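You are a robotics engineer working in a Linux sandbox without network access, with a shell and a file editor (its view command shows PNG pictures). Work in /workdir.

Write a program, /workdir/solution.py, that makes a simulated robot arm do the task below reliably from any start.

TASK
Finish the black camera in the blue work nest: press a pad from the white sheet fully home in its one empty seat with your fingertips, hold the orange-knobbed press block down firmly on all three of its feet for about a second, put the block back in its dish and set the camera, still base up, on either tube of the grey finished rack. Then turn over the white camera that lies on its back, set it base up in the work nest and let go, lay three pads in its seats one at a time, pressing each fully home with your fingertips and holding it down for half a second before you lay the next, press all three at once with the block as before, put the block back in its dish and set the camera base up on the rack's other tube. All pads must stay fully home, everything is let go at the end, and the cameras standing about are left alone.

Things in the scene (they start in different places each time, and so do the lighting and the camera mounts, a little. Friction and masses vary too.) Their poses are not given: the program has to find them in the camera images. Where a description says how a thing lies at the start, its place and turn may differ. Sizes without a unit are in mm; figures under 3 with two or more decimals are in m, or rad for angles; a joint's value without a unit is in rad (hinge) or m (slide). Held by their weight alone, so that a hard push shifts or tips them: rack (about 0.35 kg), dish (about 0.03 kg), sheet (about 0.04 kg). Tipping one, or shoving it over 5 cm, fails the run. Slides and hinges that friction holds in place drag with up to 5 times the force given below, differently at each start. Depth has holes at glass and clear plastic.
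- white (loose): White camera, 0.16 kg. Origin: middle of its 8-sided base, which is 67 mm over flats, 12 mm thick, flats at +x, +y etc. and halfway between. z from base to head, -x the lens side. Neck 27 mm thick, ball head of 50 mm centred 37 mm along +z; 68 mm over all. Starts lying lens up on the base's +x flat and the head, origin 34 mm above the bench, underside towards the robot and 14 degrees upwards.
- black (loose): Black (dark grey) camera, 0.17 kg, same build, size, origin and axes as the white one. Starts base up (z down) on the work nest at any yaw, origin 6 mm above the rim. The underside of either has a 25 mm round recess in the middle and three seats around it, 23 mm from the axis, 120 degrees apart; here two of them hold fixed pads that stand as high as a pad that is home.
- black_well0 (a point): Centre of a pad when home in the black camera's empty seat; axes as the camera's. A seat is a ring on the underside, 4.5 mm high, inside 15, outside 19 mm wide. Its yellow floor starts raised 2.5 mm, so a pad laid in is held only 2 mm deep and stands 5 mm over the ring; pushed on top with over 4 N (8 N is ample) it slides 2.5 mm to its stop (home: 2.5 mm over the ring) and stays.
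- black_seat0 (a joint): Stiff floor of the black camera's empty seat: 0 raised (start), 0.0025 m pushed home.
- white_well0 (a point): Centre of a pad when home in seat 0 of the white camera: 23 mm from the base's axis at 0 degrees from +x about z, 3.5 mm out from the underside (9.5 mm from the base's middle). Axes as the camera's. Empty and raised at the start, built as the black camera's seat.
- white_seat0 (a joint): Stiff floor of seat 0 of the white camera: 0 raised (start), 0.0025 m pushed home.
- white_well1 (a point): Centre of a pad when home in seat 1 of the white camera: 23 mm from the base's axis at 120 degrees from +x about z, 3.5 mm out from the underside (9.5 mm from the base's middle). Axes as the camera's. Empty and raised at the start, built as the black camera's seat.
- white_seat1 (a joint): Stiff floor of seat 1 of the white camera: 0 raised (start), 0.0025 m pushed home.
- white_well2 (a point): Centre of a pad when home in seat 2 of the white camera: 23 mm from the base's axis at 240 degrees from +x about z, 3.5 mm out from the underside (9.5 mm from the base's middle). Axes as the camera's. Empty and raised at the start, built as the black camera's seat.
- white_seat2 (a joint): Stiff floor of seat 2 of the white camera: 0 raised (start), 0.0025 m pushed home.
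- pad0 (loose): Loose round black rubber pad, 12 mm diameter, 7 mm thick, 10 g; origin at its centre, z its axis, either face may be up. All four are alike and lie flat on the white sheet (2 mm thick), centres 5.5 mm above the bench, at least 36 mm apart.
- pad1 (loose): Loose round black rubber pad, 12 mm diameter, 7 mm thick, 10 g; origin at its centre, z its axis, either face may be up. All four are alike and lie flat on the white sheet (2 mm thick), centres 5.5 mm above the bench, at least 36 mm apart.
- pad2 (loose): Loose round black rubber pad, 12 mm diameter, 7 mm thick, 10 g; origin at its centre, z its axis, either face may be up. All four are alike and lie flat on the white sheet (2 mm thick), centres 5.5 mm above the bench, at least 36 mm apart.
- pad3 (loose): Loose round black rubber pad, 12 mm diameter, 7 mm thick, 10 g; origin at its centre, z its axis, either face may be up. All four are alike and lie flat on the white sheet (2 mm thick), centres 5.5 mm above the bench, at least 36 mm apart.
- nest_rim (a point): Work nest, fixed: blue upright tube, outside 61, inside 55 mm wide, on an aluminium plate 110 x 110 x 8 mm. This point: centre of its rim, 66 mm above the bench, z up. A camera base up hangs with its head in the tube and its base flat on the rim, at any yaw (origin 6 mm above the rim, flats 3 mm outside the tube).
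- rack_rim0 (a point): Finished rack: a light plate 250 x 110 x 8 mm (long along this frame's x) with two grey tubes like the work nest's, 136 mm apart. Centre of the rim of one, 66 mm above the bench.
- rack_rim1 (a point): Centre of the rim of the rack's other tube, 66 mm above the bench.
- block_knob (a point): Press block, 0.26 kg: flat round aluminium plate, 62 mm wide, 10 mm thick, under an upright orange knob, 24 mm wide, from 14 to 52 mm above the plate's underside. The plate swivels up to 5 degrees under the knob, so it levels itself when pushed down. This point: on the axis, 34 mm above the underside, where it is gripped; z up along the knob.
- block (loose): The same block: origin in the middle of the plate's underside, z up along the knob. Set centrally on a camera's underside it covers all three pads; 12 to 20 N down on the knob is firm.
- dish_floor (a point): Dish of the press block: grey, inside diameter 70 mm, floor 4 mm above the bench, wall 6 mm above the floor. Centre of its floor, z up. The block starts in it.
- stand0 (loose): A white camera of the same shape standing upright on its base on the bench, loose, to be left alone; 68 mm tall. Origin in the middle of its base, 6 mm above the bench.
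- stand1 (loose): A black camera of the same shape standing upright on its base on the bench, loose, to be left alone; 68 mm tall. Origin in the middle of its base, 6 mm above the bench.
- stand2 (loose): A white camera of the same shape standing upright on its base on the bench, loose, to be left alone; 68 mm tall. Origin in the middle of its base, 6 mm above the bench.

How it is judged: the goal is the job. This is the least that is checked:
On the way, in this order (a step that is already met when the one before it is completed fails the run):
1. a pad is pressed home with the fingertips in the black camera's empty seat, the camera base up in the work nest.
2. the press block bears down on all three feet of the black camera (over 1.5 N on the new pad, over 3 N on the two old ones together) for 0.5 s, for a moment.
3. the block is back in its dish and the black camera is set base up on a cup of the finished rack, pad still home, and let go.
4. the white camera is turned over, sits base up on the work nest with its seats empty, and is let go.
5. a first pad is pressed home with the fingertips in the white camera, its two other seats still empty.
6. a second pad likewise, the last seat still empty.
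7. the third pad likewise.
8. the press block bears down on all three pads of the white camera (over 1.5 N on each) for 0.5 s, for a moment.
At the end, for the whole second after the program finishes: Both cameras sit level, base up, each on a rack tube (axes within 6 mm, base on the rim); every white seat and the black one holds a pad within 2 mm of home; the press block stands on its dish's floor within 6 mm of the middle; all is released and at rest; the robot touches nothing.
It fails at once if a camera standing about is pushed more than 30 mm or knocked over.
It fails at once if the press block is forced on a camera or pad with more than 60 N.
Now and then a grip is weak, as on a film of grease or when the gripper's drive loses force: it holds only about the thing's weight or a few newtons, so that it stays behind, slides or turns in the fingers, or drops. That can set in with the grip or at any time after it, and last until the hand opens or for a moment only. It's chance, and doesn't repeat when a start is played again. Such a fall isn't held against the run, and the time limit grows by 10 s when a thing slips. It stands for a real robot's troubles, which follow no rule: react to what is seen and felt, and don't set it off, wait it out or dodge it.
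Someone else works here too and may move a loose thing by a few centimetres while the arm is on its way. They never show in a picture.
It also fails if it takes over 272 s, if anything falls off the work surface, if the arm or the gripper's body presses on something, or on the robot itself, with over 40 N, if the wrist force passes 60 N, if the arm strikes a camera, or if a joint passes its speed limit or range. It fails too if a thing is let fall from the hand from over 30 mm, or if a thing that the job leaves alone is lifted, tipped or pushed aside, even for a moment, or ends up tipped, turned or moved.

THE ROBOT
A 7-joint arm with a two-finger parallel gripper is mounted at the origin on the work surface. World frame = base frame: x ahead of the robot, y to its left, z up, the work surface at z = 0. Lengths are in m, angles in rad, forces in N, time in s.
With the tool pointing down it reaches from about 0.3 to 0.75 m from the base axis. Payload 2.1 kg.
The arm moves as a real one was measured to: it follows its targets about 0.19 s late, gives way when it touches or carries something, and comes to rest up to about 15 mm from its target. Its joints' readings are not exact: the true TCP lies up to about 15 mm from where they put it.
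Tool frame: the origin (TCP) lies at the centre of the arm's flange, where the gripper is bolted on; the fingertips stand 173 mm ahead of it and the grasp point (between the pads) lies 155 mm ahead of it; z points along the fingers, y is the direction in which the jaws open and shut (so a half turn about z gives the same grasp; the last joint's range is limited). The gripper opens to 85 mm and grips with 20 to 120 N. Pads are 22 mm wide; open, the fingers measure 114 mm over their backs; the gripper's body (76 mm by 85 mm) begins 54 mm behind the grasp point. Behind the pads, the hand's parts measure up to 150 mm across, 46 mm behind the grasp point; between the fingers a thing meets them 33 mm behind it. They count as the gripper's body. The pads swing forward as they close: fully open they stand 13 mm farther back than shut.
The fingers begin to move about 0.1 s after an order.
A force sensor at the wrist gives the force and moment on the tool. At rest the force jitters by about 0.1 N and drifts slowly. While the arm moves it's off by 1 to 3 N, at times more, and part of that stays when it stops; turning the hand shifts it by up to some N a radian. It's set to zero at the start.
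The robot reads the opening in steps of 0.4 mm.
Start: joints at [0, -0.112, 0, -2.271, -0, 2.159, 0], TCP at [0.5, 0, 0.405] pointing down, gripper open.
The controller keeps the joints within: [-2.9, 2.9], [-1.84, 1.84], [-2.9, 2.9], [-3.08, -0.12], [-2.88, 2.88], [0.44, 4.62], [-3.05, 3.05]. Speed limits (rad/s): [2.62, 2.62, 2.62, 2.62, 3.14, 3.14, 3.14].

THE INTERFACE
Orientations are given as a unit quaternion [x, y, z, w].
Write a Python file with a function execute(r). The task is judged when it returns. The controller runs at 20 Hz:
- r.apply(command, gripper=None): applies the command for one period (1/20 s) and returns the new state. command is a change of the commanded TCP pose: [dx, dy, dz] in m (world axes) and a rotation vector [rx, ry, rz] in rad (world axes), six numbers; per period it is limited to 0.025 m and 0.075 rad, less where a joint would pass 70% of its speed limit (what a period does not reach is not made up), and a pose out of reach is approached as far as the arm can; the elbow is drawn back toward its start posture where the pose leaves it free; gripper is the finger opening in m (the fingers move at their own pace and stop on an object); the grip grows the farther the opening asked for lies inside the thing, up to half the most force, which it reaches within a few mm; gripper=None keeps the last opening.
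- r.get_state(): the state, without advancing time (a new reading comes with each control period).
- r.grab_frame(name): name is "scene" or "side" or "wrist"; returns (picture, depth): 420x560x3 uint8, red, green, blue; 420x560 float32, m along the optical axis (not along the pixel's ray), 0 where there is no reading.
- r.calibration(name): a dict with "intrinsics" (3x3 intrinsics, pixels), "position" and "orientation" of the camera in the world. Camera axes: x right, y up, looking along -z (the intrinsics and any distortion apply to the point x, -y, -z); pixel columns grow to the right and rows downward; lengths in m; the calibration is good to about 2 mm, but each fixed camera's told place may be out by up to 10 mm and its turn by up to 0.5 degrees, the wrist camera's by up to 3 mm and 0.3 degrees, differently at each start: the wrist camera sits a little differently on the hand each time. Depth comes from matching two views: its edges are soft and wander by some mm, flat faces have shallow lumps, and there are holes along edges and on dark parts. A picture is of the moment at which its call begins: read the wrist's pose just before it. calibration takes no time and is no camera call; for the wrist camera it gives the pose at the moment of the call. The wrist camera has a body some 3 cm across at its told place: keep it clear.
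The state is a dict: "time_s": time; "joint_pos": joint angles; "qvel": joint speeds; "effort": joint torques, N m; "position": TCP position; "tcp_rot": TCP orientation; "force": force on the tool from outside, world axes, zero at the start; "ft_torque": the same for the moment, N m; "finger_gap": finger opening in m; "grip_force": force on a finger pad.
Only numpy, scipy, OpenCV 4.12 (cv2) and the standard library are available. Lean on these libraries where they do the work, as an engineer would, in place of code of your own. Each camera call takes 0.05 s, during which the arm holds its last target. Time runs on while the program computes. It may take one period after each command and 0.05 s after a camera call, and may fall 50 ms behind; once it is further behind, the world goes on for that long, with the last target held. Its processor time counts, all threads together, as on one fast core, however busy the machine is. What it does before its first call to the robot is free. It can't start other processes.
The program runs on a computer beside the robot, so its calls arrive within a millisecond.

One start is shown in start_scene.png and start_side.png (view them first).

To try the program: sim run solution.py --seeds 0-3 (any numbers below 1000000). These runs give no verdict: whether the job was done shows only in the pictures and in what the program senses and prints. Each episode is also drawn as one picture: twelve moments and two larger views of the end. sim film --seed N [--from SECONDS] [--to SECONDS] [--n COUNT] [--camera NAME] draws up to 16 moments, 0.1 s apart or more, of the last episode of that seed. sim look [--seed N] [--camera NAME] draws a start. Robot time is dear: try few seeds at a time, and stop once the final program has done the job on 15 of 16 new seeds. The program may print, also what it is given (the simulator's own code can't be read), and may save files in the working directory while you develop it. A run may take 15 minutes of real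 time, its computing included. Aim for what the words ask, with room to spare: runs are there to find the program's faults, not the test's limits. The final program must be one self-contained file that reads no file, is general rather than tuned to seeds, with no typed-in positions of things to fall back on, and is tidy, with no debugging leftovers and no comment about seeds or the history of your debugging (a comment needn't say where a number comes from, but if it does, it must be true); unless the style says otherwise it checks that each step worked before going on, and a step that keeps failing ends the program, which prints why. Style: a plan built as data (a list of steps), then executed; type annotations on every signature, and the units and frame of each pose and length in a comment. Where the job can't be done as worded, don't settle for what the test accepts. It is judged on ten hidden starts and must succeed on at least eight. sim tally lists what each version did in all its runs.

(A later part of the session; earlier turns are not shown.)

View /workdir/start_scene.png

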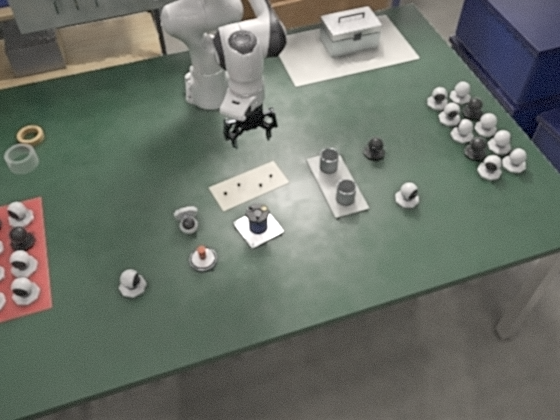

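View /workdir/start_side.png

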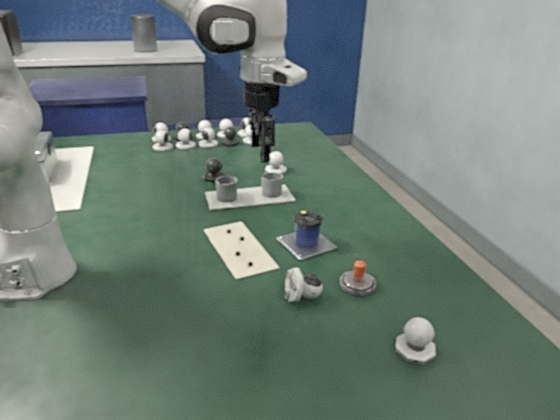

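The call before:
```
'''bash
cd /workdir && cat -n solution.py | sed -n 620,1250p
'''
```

```text
   620	        """True joint angles (rad)."""
   621	        return self.state["joint_pos"] + self.calibration.state[:7]
   622	
   623	    @property
   624	    def tool(self) -> Array:
   625	        """The tool's true 4x4 world frame."""
   626	        return flange(self.joints)
   627	
   628	    @property
   629	    def tip(self) -> Array:
   630	        """True place of the shut fingertips (m, world)."""
   631	        return to_parent(self.tool, TIP)
   632	
   633	    @property
   634	    def empty(self) -> bool:
   635	        """Whether the fingers are at their ordered opening with nothing pushing on them."""
   636	        return self.state["grip_force"] < 0.02 and self.state["finger_gap"] < self.opening + 0.001
   637	
   638	    def tick(self, firm: bool = True, integrate: bool = False) -> None:
   639	        """Steer towards the goal for one period; only a firm arm works against its joints' friction."""
   640	        joints, goal = self.joints, tool_frame(self.goal)
   641	        full, tip = jacobian(joints), jacobian(joints, TIP)[:3]
   642	        inverse = np.linalg.pinv(full)
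   643	        step = inverse @ twist(goal, flange(joints))
   644	        step += inverse @ twist(goal, flange(joints + step))
   645	        # The wrist may stick a little off its angles; the big joints then place the fingertips.
   646	        slack = np.clip(step[4:], -0.008, 0.008)
   647	        step += np.r_[np.linalg.pinv(tip[:, :4]) @ tip[:, 4:] @ slack, -slack]
   648	
   649	        stiffness = JOINT_STIFFNESS + full.T @ TOOL_STIFFNESS @ full
   650	        error = step - LOOK_AHEAD * (inverse @ full @ self.state["qvel"])
   651	        spring = np.clip(stiffness @ error, -0.3, 0.3)
   652	        torque = self.trim + tip[2] * (HAND_SAG + self.held_weight - self.push)
   653	        if firm:
   654	            torque += FRICTION_SHARE * JOINT_FRICTION * np.clip(error / 0.0008, -1, 1) + 0.25 * spring
   655	            self.trim = np.clip(0.993 * self.trim + 0.06 * spring * integrate, -1.0, 1.0)
   656	
   657	        target = flange(self.state["joint_pos"] + step + np.linalg.solve(stiffness, torque))
   658	        command = twist(target, self.commanded)
   659	        command /= max(1, np.linalg.norm(command[:3]) / 0.024, np.linalg.norm(command[3:]) / 0.072,
   660	                       np.abs(inverse @ command).max() / 0.07)
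   661	        self.commanded = frame(Rotation.from_rotvec(command[3:]).as_matrix() @ self.commanded[:3, :3],
   662	                               self.commanded[:3, 3] + command[:3])
   663	        self.state = self.r.apply(command, self.opening)
   664	        self.empty_ticks = self.empty_ticks + 1 if self.empty else 0
   665	        if self.held_weight and self.empty_ticks >= 3:
   666	            self.held_weight = self.push = 0.0
   667	            self.stay()
   668	            raise Slipped("it slipped out of the fingers")
   669	        blocked = firm and np.linalg.norm(self.state["force"]) > BUMP_FORCE
   670	        self.blocked_ticks = self.blocked_ticks + 1 if blocked else 0
   671	        if self.blocked_ticks == 5:
   672	            self.stay()
   673	            raise StepFailed("the hand ran into something")
   674	
   675	    def stay(self) -> None:
   676	        """Make the fingertips' present place their goal."""
   677	        self.goal = np.r_[self.tip, self.goal[3:]]
   678	
   679	    def settle(self, tolerance: float) -> bool:
   680	        """Wait for the fingertips to rest within `tolerance` (m) of the goal; False if they do not."""
   681	        calm = 0
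   682	        for count in range(45):
   683	            before = self.tip
   684	            self.tick(integrate=count > 3)
   685	            near = np.linalg.norm(self.tip - self.goal[:3]) < tolerance
   686	            calm = calm + 1 if near and np.linalg.norm(self.tip - before) < tolerance / 3 else 0
   687	            if calm == 2:
   688	                return True
   689	        return False
   690	
   691	    def move(self, pose: Array, tolerance: Optional[float] = 0.002, speed: float = 0.35) -> bool:
   692	        """Go straight to a hand pose at up to `speed` (m/s) and, given a tolerance (m), settle there."""
   693	        start = self.goal
   694	        length = np.linalg.norm(twist(tool_frame(pose), tool_frame(start))[:3])
   695	        turn = np.linalg.norm(pose[3:] - start[3:])
   696	        duration = max(1.5 * length / speed, np.sqrt(6 * length), 1.5 * turn, np.sqrt(1.5 * turn), 0.05)
   697	        if length > 0.03 or turn > 0.1:
   698	            path = joint_path(self.joints, start, pose)
   699	            if ease(path) < 0.25:
   700	                raise StepFailed("the way is out of the arm's reach")
   701	            duration = max(duration, 1.5 * np.abs(np.diff(path, axis=0)).max() * (len(path) - 1) / 1.1)
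   702	        for share in np.linspace(0, 1, int(np.ceil(duration * 20)) + 1)[1:]:
   703	            self.goal = start + (pose - start) * share ** 2 * (3 - 2 * share)
   704	            self.tick()
   705	        return tolerance is None or self.settle(tolerance)
   706	
   707	    def travel(self, pose: Array, hang: float = 0.0, tolerance: Optional[float] = 0.002) -> None:
   708	        """Go to a hand pose over everything on the bench, with a load `hang` (m) below the fingertips."""
   709	        safe = CLEAR_Z + hang
   710	        if self.goal[2] < safe - 0.006:
   711	            self.move(at_height(self.goal, safe), 0.012)
   712	        beyond = at_height(pose, max(pose[2], safe))
   713	        if abs(beyond[4] - self.goal[4]) > 0.6:
   714	            # Half way through a big swing the wrist stands farthest out, so pass nearer the base if need be.
   715	            if ease(joint_path(self.joints, self.goal, beyond)) < 0.8:
   716	                halfway = (self.goal + beyond) / 2
   717	                halfway[:2] *= EASY_RADIUS / np.linalg.norm(halfway[:2])
   718	                self.move(halfway, None)
   719	        if pose[2] < safe - 0.006:
   720	            self.move(at_height(pose, safe), 0.012)
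   721	        self.move(pose, tolerance)
   722	
   723	    def creep(self, z: float) -> None:
   724	        """Lower the fingertips slowly to the height z (m, world), pausing whenever they stray sideways."""
   725	        for _ in range(60):
   726	            astray = bool(apart(self.tip, self.goal) > 0.0006)
   727	            if not astray:
   728	                self.goal = at_height(self.goal, max(z, self.goal[2] - 0.0005))
   729	            self.tick(integrate=astray)
   730	            if self.goal[2] == z:
   731	                break
   732	        for _ in range(12):
   733	            self.tick()
   734	            if self.tip[2] < z + 0.0004:
   735	                break
   736	
   737	    def tare(self) -> None:
   738	        """Note the vertical force reading while the hand and its load touch nothing."""
   739	        readings = []
   740	        for _ in range(4):
   741	            self.tick()
   742	            readings.append(self.state["force"][2])
   743	        self.free_force = float(np.mean(readings))
   744	
   745	    def press(self, force: float, hold: float, lowest: float) -> Optional[float]:
   746	        """Sink onto something and bear down with `force` (N, beyond the last tare) for `hold` (s).
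   747	
   748	        Returns the height (m, world) of the fingertips under that force, or None if they did not
   749	        meet it above the height `lowest`.
   750	        """
   751	        felt, held, heights = 0.0, 0, []
   752	        while felt < 1.5 and self.goal[2] > max(lowest, self.tip[2] - 0.005):
   753	            self.goal = at_height(self.goal, self.goal[2] - 0.0005)
   754	            self.tick()
   755	            felt = (felt + self.state["force"][2] - self.free_force) / 2
   756	        while held <= hold * 20 and len(heights) < hold * 20 + 80 and self.tip[2] > lowest:
   757	            heights.append(self.tip[2])
   758	            self.goal = at_height(self.goal, heights[-1])
   759	            self.push = min(self.push + np.clip(0.2 * (force - felt), -2.0, 2.0), force + 5.0)
   760	            self.tick(firm=felt < 1.0)
   761	            felt = (felt + self.state["force"][2] - self.free_force) / 2
   762	            held = held + 1 if felt > 0.88 * force - 0.5 and np.ptp(heights[-3:]) < 0.0003 else 0
   763	        self.stay()
   764	        for push in np.linspace(self.push, 0, 5)[1:]:
   765	            self.push = push
   766	            self.tick(firm=False)
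   767	        return float(self.goal[2] + felt * HAND_GIVE) if held > hold * 20 else None
   768	
   769	    def set_fingers(self, opening: float) -> None:
   770	        """Let go of whatever is held, order an opening (m) and wait for the fingers to stop."""
   771	        self.opening, self.held_weight = opening, 0.0
   772	        gaps = []
   773	        while len(gaps) < 5 or (np.ptp(gaps[-3:]) > 0.0005 and len(gaps) < 30):
   774	            self.tick(firm=False)
   775	            gaps.append(self.state["finger_gap"])
   776	
   777	    def grip(self, width: float, weight: float, squeeze: float = 0.01) -> None:
   778	        """Close on a thing of a known width (m) and weight (N), asking for `squeeze` (m) less."""
   779	        opening = self.opening
   780	        if width > OPEN / 2:
   781	            # Wide fingertips swing forward as they close and would ram the thing down, so they slow down.
   782	            self.set_fingers(width + 0.003)
   783	            for gap in np.arange(width + 0.002, width - 0.003, -0.0007):
   784	                self.opening = gap
   785	                self.tick(firm=False)
   786	        self.set_fingers(width - squeeze)
   787	        gap = self.state["finger_gap"]
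   788	        if self.empty or gap > width + 0.003:
   789	            self.set_fingers(opening)
   790	            raise StepFailed(f"the fingers closed to {gap * 1000:.1f} mm without a proper hold")
   791	        self.held_weight = weight
   792	        self.stay()
   793	
   794	    def look(self) -> View:
   795	        """Take a wrist picture and refine the calibration with it."""
   796	        self.tick(firm=False)
   797	        view = View(*self.r.grab_frame("wrist"), self.state["joint_pos"], self.calibration)
   798	        view.level()
   799	        return view
   800	
   801	
   802	# ---------------------------------------------------------------- the job
   803	
   804	def need(finding: Optional[Any], what: str) -> Any:
   805	    """A finder's result, which the step cannot do without."""
   806	    if finding is None:
   807	        raise StepFailed(f"could not see {what}")
   808	    return finding
   809	
   810	
   811	class Job:
   812	    """What is known of the bench, and the steps that work on it. Places are in m, world frame."""
   813	
   814	    def __init__(self, r: Any) -> None:
   815	        self.arm = Arm(r)
   816	        self.clutter = np.empty((0, 3))  # points on everything tall
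   817	        self.nest = np.zeros(3)  # rim centre
   818	        self.free_tubes: list[Array] = []  # rim centres
   819	        self.sighted_tube: Callable[[], Array] = lambda: self.nest  # rim centre of the next tube to fill
   820	        self.pads: list[Array] = []  # feet of the loose pads
   821	        self.spare_spot = np.zeros(3)  # where a pad was last taken from the sheet
   822	        self.open_seat: Optional[Array] = None  # seat whose pad is laid but not known to be home
   823	        self.seats: list[Array] = []  # of the camera in the nest, as find_seats gives them
   824	        self.knob = np.zeros(3)  # top of the block's knob
   825	        self.dish = np.zeros(3)  # floor centre
   826	        self.lying = np.zeros(3)  # where a camera was last known to lie
   827	        self.load = TIP  # middle of the gripped pad's or block's underside (m, tool)
   828	
   829	    # Looking.
   830	
   831	    def best_yaw(self, point: Array, gap: float, yaws: Array, own_radius: float) -> float:
   832	        """The most natural of the headings at which the hand clears all beyond `own_radius` (m) of a point."""
   833	        others = self.clutter[(apart(self.clutter, point) > own_radius) & (apart(self.clutter, point) < 0.15)]
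   834	        return max(yaws, key=lambda yaw: min(clearance(hand_pose(point, yaw), gap, others), 0.02)
   835	                   - 0.003 * abs(yaw - azimuth(point)))
   836	
   837	    def free_yaw(self, point: Array, gap: float, own_radius: float) -> float:
   838	        """A heading at which to grip a round thing."""
   839	        return self.best_yaw(point, gap, azimuth(point) + np.radians(np.arange(-90, 91, 15)), own_radius)
   840	
   841	    def look_at(self, point: Array, z: float, ahead: float, hang: float = 0.0, yaw: Optional[float] = None) -> View:
   842	        """View a point with the fingertips at the height z and `ahead` of it, out of the line of sight."""
   843	        yaw = azimuth(point) if yaw is None else yaw
   844	        self.arm.travel(hand_pose(at_height(point, z), yaw, 0.0, TIP - [ahead, 0, 0]), hang)
   845	        return self.arm.look()
   846	
   847	    def look_past_load(self, point: Array, hang: float) -> View:
   848	        """View a point that the thing in the hand would hide from straight above."""
   849	        far_out = np.linalg.norm(point[:2]) > 0.66
   850	        return self.look_at(point, CLEAR_Z + hang, 0.055, hang, azimuth(point) + (np.pi / 2 if far_out else 0))
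   851	
   852	    def inspect_nest(self) -> Optional[tuple[Array, float]]:
   853	        """Note the seats of the camera in the nest; returns what find_upturned does."""
   854	        view = self.look_at(self.nest, 0.15, 0.02)
   855	        found = find_upturned(view, self.nest)
   856	        self.seats = [] if found is None else find_seats(view, *found)
   857	        return found
   858	
   859	    def empty_seats(self) -> list[Array]:
   860	        """The seats in the nest that had no pad when last inspected."""
   861	        return [seat for seat in self.seats if seat[2] < SEAT_RING_Z + 0.0005]
   862	
   863	    def sweep(self, stations: Sequence[tuple[float, float]]) -> list[View]:
   864	        """Pictures from high above, with an empty hand."""
   865	        self.arm.travel(at_height(self.arm.goal, max(self.arm.goal[2], CLEAR_Z)), tolerance=None)
   866	        self.arm.opening = OPEN
   867	        views = []
   868	        for radius, heading in stations:
   869	            self.arm.travel(np.array([radius * np.cos(heading), radius * np.sin(heading), SURVEY_Z, heading, 0]))
   870	            views.append(self.arm.look())
   871	        return views
   872	
   873	    def search(self, finder: Callable[[View], Optional[Any]], what: str) -> Any:
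   874	        """Sweep the bench until the finder has a result."""
   875	        for stations in SURVEY_SWEEPS:
   876	            for station in stations:
   877	                finding = finder(self.sweep([station])[0])
< truncated lines 259-370 >
...np.r_[seen[:2] - ray[:2] * seen[2], to_parent(tool, TIP)[2] - top[2]]
   990	
   991	        calibration.update(residual, 0.0001)
   992	        arm.stay()
   993	
   994	    def topple_pad(self, foot: Array) -> None:
   995	        """Take a pad that stands on edge across its rim, lean it over and let it tip onto its face."""
   996	        arm = self.arm
   997	        axis = find_pad_axis(self.look_at(foot, CLEAR_Z, 0.07), foot)
   998	        yaw = nearest_turn(azimuth(axis), azimuth(foot) + np.pi / 2, np.pi)
   999	        leaning = max((hand_pose(foot + 0.011 * UP, heading, -0.8) for heading in (yaw, yaw - np.pi)),
  1000	                      key=lambda pose: min(clearance(pose, PAD_OPENING, self.clutter), 0.01)
  1001	                      - 0.002 * abs(pose[3] - azimuth(foot)))
  1002	        arm.travel(hand_pose(foot + 0.02 * UP, leaning[3]))
  1003	        self.pick_pad(foot)
  1004	        arm.move(at_height(leaning, leaning[2] + 0.02), 0.003)
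  1005	        arm.move(leaning, 0.002, 0.04)
  1006	        arm.set_fingers(PAD_OPENING)
  1007	        arm.move(at_height(leaning, CLEAR_Z), 0.012)
  1008	
  1009	    def pick_pad(self, foot: Array) -> None:
  1010	        """Grip the pad under the hand by its upper half and lift it a little."""
  1011	        arm, yaw = self.arm, self.arm.goal[3]
  1012	        arm.opening = PAD_OPENING
  1013	        arm.move(hand_pose(foot + (PAD_THICK + 0.003) * UP, yaw), 0.002)
  1014	        arm.move(hand_pose(foot + PAD_PROTRUSION * UP, yaw), 0.0006, 0.025)
  1015	        if np.linalg.norm(arm.tip - arm.goal[:3]) > 0.0015:
  1016	            raise StepFailed("the fingers did not get down around the pad")
  1017	        arm.grip(PAD_WIDTH, PAD_WEIGHT, 0.003)
  1018	        self.load = to_local(arm.tool, foot) * [1, 0, 1]
  1019	        arm.move(at_height(arm.goal, arm.goal[2] + 0.012), None)
  1020	
  1021	    def fetch_pad(self) -> None:
  1022	        """Take up the next loose pad, laying it flat first if it stands on edge."""
  1023	        pad = self.hover_over_pad()
  1024	        if pad.height > PAD_THICK + 0.002:
  1025	            self.topple_pad(pad.foot)
  1026	            pad = self.hover_over_pad()
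  1027	        if pad.height > PAD_THICK + 0.002:
  1028	            raise StepFailed("the pad stands on edge")
  1029	        if pad.foot[2] == SHEET_Z:
  1030	            self.spare_spot = pad.foot
  1031	        self.pick_pad(pad.foot)
  1032	
  1033	    def lay_pad(self) -> None:
  1034	        """Lay the gripped pad in an empty seat and let go."""
  1035	        arm, yaw = self.arm, azimuth(self.nest)
  1036	        seat = max(self.empty_seats(), key=np.linalg.norm)
  1037	        view = self.look_at(seat, CLEAR_Z, 0.014, yaw=yaw)
  1038	        seat = next((floor for floor, _ in find_raised_floors(view) if apart(floor, seat) < 0.012), seat)
  1039	        arm.move(hand_pose(at_height(seat, SEAT_RING_Z + 0.004), yaw, 0.0, self.load), 0.0006, 0.05)
  1040	        arm.creep(hand_pose(at_height(seat, SEAT_FLOOR_Z), yaw, 0.0, self.load)[2])
  1041	        self.open_seat = seat
  1042	        arm.set_fingers(PAD_WIDTH + 0.008)
  1043	        arm.move(at_height(arm.goal, PAD_HOME_Z + 0.009), 0.002)
  1044	
  1045	    def press_pad(self, seat: Array) -> bool:
  1046	        """Press the pad in a seat with shut fingertips; True if it ends as low as a pad that is home."""
  1047	        arm = self.arm
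  1048	        arm.set_fingers(0.0)
  1049	        arm.move(hand_pose(at_height(seat, PAD_HOME_Z + 0.0055), arm.goal[3]), 0.001)
  1050	        arm.tare()
  1051	        for force in (PAD_FORCE, 1.4 * PAD_FORCE):
  1052	            height = arm.press(force, PAD_HOLD, UNDERSIDE_Z - 0.005)
  1053	            if height is not None and height < PAD_HOME_Z + 0.0008:
  1054	                return height > PAD_HOME_Z - 0.0014
  1055	        return False
  1056	
  1057	    def retrieve_pad(self, seat: Array) -> None:
  1058	        """Carry a pad that sits askew on its seat back to the sheet."""
  1059	        arm = self.arm
  1060	        view = self.look_at(seat, CLEAR_Z + 0.01, 0.014)
  1061	        seen = [pad.foot for pad in find_pads(view) if apart(pad.foot, seat) < 0.025]
  1062	        foot = min(seen, key=lambda place: apart(place, seat), default=seat)
  1063	        self.pick_pad(at_height(foot, SEAT_FLOOR_Z))
  1064	        yaw = self.free_yaw(self.spare_spot, PAD_OPENING, 0.0)
  1065	        arm.travel(hand_pose(self.spare_spot + 0.003 * UP, yaw, 0.0, self.load))
  1066	        arm.set_fingers(PAD_OPENING)
  1067	        self.pads[0] = self.spare_spot
  1068	
  1069	    def fit_pad(self, left_empty: int) -> None:
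  1070	        """Fill one seat of the camera in the nest, after which `left_empty` seats remain."""
  1071	        arm = self.arm
  1072	        try:
  1073	            if self.open_seat is not None:
  1074	                seat, self.open_seat, self.seats = self.open_seat, None, []
  1075	                self.retrieve_pad(seat)
  1076	            if not self.seats:
  1077	                need(self.inspect_nest(), "a camera level in the nest")
  1078	            if len(self.empty_seats()) <= left_empty:
  1079	                return
  1080	            if not arm.held_weight:
  1081	                self.fetch_pad()
  1082	            self.lay_pad()
  1083	        except Slipped:
  1084	            self.pads[0] = arm.tip
  1085	            raise
  1086	        home = self.press_pad(self.open_seat)
  1087	        need(self.inspect_nest(), "the camera level in the nest")
  1088	        if not home or len(self.empty_seats()) != left_empty:
  1089	            raise StepFailed("the pad did not go home")
  1090	        self.open_seat = None
  1091	        self.pads = self.pads[1:] or [self.spare_spot]
  1092	
  1093	    # The press block.
  1094	
  1095	    def pick_block(self) -> None:
  1096	        """Grip the block by its knob wherever it stands, unless it is in the hand already."""
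  1097	        arm = self.arm
  1098	        if arm.held_weight:
  1099	            return
  1100	        knob = find_knob(self.look_at(self.knob, max(CLEAR_Z, self.knob[2] + 0.04), 0.01))
  1101	        if knob is None:
  1102	            knob = self.search(find_knob, "the block")
  1103	        arm.opening = 0.06
  1104	        yaw = self.free_yaw(knob - KNOB_DEPTH * UP, arm.opening, 0.03)
  1105	        arm.travel(hand_pose(knob + 0.025 * UP, yaw, 0.0, TIP - [0.01, 0, 0]))
  1106	        self.knob = need(find_knob(arm.look()), "the knob from close by")
  1107	        arm.move(hand_pose(self.knob + 0.008 * UP, yaw), 0.004)
  1108	        if not arm.move(hand_pose(self.knob - KNOB_DEPTH * UP, yaw), 0.0015, 0.1):
  1109	            raise StepFailed("the fingers did not get down around the knob")
  1110	        arm.grip(KNOB_WIDTH, BLOCK_WEIGHT)
  1111	        self.load = to_local(arm.tool, self.knob - KNOB_TOP * UP) * [1, 0, 1]
  1112	
  1113	    def gauge_block(self, view: View) -> None:
  1114	        """Note how far the block has slid in the fingers."""
  1115	        self.load = at_height(self.load, need(find_held_block(view), "the block in the hand"))
  1116	
  1117	    def lose_block(self) -> None:
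  1118	        """Note that the block has come down under the hand, and open the fingers clear of its knob."""
  1119	        on_camera = apart(self.arm.tip, self.nest) < 0.04
  1120	        self.knob = at_height(self.arm.tip, KNOB_TOP + (PAD_HOME_Z if on_camera else 0.0))
  1121	        self.arm.set_fingers(0.06)
  1122	        self.arm.move(at_height(self.arm.goal, max(self.arm.goal[2], self.knob[2] + 0.04)), 0.005)
  1123	
  1124	    def press_with_block(self) -> None:
  1125	        """Hold the block down on the three feet of the camera in the nest."""
  1126	        arm = self.arm
  1127	        if not arm.held_weight and apart(self.knob, self.nest) > 0.04:
  1128	            self.nest = at_height(need(self.inspect_nest(), "the camera level in the nest")[0], RIM_Z)
  1129	        try:
  1130	            self.pick_block()
  1131	            feet, yaw = at_height(self.nest, PAD_HOME_Z), azimuth(self.nest)
  1132	            arm.travel(hand_pose(feet + 0.025 * UP, yaw, 0.0, self.load), 0.025, 0.003)
  1133	            self.gauge_block(arm.look())
  1134	            arm.tare()
  1135	            arm.move(hand_pose(feet + 0.004 * UP, yaw, 0.0, self.load), 0.001, 0.05)
  1136	            height = arm.press(BLOCK_FORCE + BLOCK_WEIGHT, BLOCK_HOLD, PAD_HOME_Z + BLOCK_THICK / 2)
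  1137	            arm.move(at_height(arm.goal, arm.goal[2] + 0.025), 0.005)
  1138	        except Slipped:
  1139	            self.lose_block()
  1140	            raise
  1141	        if height is None:
  1142	            raise StepFailed("the feet did not push back on the block")
  1143	
  1144	    def return_block(self) -> None:
  1145	        """Stand the block in the middle of its dish and let go."""
  1146	        arm = self.arm
  1147	        try:
  1148	            self.pick_block()
  1149	            view = self.look_past_load(self.dish, 0.025)
  1150	            self.dish = need(find_dish(view, self.dish), "the dish")
  1151	            self.gauge_block(view)
  1152	            yaw = self.free_yaw(self.dish + (KNOB_TOP - KNOB_DEPTH) * UP, 0.05, 0.04)
  1153	            arm.travel(hand_pose(self.dish + 0.016 * UP, yaw, 0.0, self.load), 0.025, 0.0015)
  1154	            arm.tare()
  1155	            arm.move(hand_pose(self.dish + 0.003 * UP, yaw, 0.0, self.load), 0.0015, 0.04)
  1156	            arm.press(BLOCK_WEIGHT + 1.5, 0.1, DISH_FLOOR_Z + BLOCK_THICK / 2)
  1157	        except Slipped:
  1158	            self.lose_block()
  1159	            raise
  1160	        arm.set_fingers(0.05)
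  1161	        self.knob = self.dish + KNOB_TOP * UP
  1162	        self.knob = need(find_knob(self.look_at(self.dish, CLEAR_Z, 0.01, yaw=yaw)), "the block")
  1163	        if apart(self.knob, self.dish) > 0.005 or abs(self.knob[2] - DISH_FLOOR_Z - KNOB_TOP) > 0.0025:
  1164	            raise StepFailed("the block is not down in the middle of its dish")
  1165	
  1166	    # Cameras.
  1167	
  1168	    def hang_camera(self, yaw: float) -> None:
  1169	        """Lower the gripped camera head first into the tube last sighted, let go and back away."""
  1170	        arm = self.arm
  1171	        above = at_height(self.sighted_tube(), CLEAR_Z + HEAD_OFFSET + HEAD_RADIUS - 0.02)
  1172	        origin, tilt = need(find_held_camera(arm.look()), "the camera in the hand")
  1173	        for _ in range(3):
  1174	            arm.move(hand_pose(above, yaw, tilt, origin))
  1175	            origin, tilt = need(find_held_camera(arm.look()), "the camera in the hand")
  1176	            if abs(tilt - arm.goal[4]) < 0.06:
  1177	                break
  1178	        pose = hand_pose(at_height(self.sighted_tube(), RIM_Z + BASE_THICK / 2), yaw, tilt, origin)
  1179	        arm.move(at_height(pose, pose[2] + 0.06), 0.0015, 0.1)
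  1180	        arm.tare()
  1181	        arm.move(at_height(pose, pose[2] + 0.004), 0.003, 0.06)
  1182	        arm.press(CAMERA_WEIGHT + 2.0, 0.1, pose[2] - 0.007)
  1183	        origin, _ = need(find_held_camera(arm.look()), "the camera in the hand")
  1184	        if to_parent(arm.tool, origin)[2] > UNDERSIDE_Z:
  1185	            raise StepFailed("the camera did not go down into the tube")
  1186	        arm.set_fingers(OPEN)
  1187	        arm.move(backed_off(arm.goal), 0.005, 0.1)
  1188	        arm.move(at_height(arm.goal, 0.15), None)
  1189	
  1190	    def pick_upturned(self, middle: Array, flat: float) -> None:
  1191	        """Lift a camera out of its tube by its base, given what find_upturned found."""
  1192	        arm = self.arm
  1193	        arm.opening = OPEN
  1194	        origin = np.array([0, 0, finger_reach(BASE_WIDTH) - BASE_DEPTH])  # m, tool
  1195	        base = middle - BASE_THICK / 2 * UP
  1196	        yaws = flat + np.pi / 4 * np.arange(-4, 4)
  1197	        yaw = self.best_yaw(base, OPEN, yaws[np.abs(yaws - azimuth(base)) < 1.7], 0.05)
  1198	        arm.move(hand_pose(base + 0.03 * UP, yaw, 0.0, origin), 0.003)
  1199	        if not arm.move(hand_pose(base, yaw, 0.0, origin), 0.001, 0.08):
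  1200	            raise StepFailed("the fingers did not get down around the base")
  1201	        arm.grip(BASE_WIDTH, CAMERA_WEIGHT)
  1202	        arm.move(at_height(arm.goal, arm.goal[2] + 0.055), None, 0.08)
  1203	
  1204	    def rack_camera(self) -> None:
  1205	        """Move the camera from the nest to a free tube of the rack."""
  1206	        arm, tube = self.arm, self.free_tubes[0]
  1207	        try:
  1208	            if not arm.held_weight and (found := self.inspect_nest()) is not None:
  1209	                self.pick_upturned(*found)
  1210	            if arm.held_weight:
  1211	                view = self.look_past_load(tube, 0.045)
  1212	                tube = self.free_tubes[0] = need(find_tube(view.cloud(0.02, 0.09), tube, 0.06), "the rack's tube")
  1213	                self.sighted_tube = view.anchor(tube)
  1214	                self.hang_camera(self.free_yaw(tube, OPEN, 0.05))
  1215	        except Slipped:
  1216	            self.lying = arm.tip
  1217	            raise
  1218	        view = self.look_at(tube, 0.15, 0.02)
  1219	        found = find_upturned(view, tube)
  1220	        if found is None:
  1221	            raise CameraFell("the camera is neither in the nest nor level on the rack")
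  1222	        if any(abs(seat[2] - PAD_HOME_Z) > 0.0018 for seat in find_seats(view, *found)):
  1223	            raise StepFailed("a pad of the racked camera is not home")
  1224	        self.free_tubes.pop(0)
  1225	
  1226	    def pick_lying(self) -> None:
  1227	        """Grip the lying camera by its base, leaning towards its axis as far as arm and room allow."""
  1228	        arm = self.arm
  1229	
  1230	        def finder(view: View) -> Optional[Array]:
  1231	            return find_lying(tall_things(view.cloud(0.02, 0.075)))
  1232	
  1233	        found = finder(self.look_at(self.lying, 0.15, 0.02))
  1234	        if found is None:
  1235	            found = self.search(finder, "the lying camera")
  1236	        arm.opening = OPEN
  1237	        origin = np.array([0, 0, finger_reach(BASE_WIDTH) - LYING_BASE_DEPTH])  # m, tool
  1238	        others = self.clutter[apart(self.clutter, self.lying) > 0.075]
  1239	
  1240	        def grasp(place: Array, tilt: float, back: float = 0.0) -> Array:
  1241	            turn = nearest_turn(place[3] - azimuth(place), 0.0, 2 * np.pi)
  1242	            return hand_pose(place[:3], azimuth(place) + np.clip(turn, -2.9, 2.9), tilt, origin + [0, 0, back])
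  1243	
  1244	        def merit(tilt: float) -> float:
  1245	            pose = grasp(found, tilt)
  1246	            room = clearance(pose, OPEN, others) / 0.015
  1247	            return min(ease(joint_path(arm.joints, arm.goal, pose)), room, 1.0) + 0.2 * tilt
  1248	
  1249	        for _ in range(3):
  1250	            tilt = max(np.radians([0, 6, 12, 18, 24, 30]), key=merit)
```

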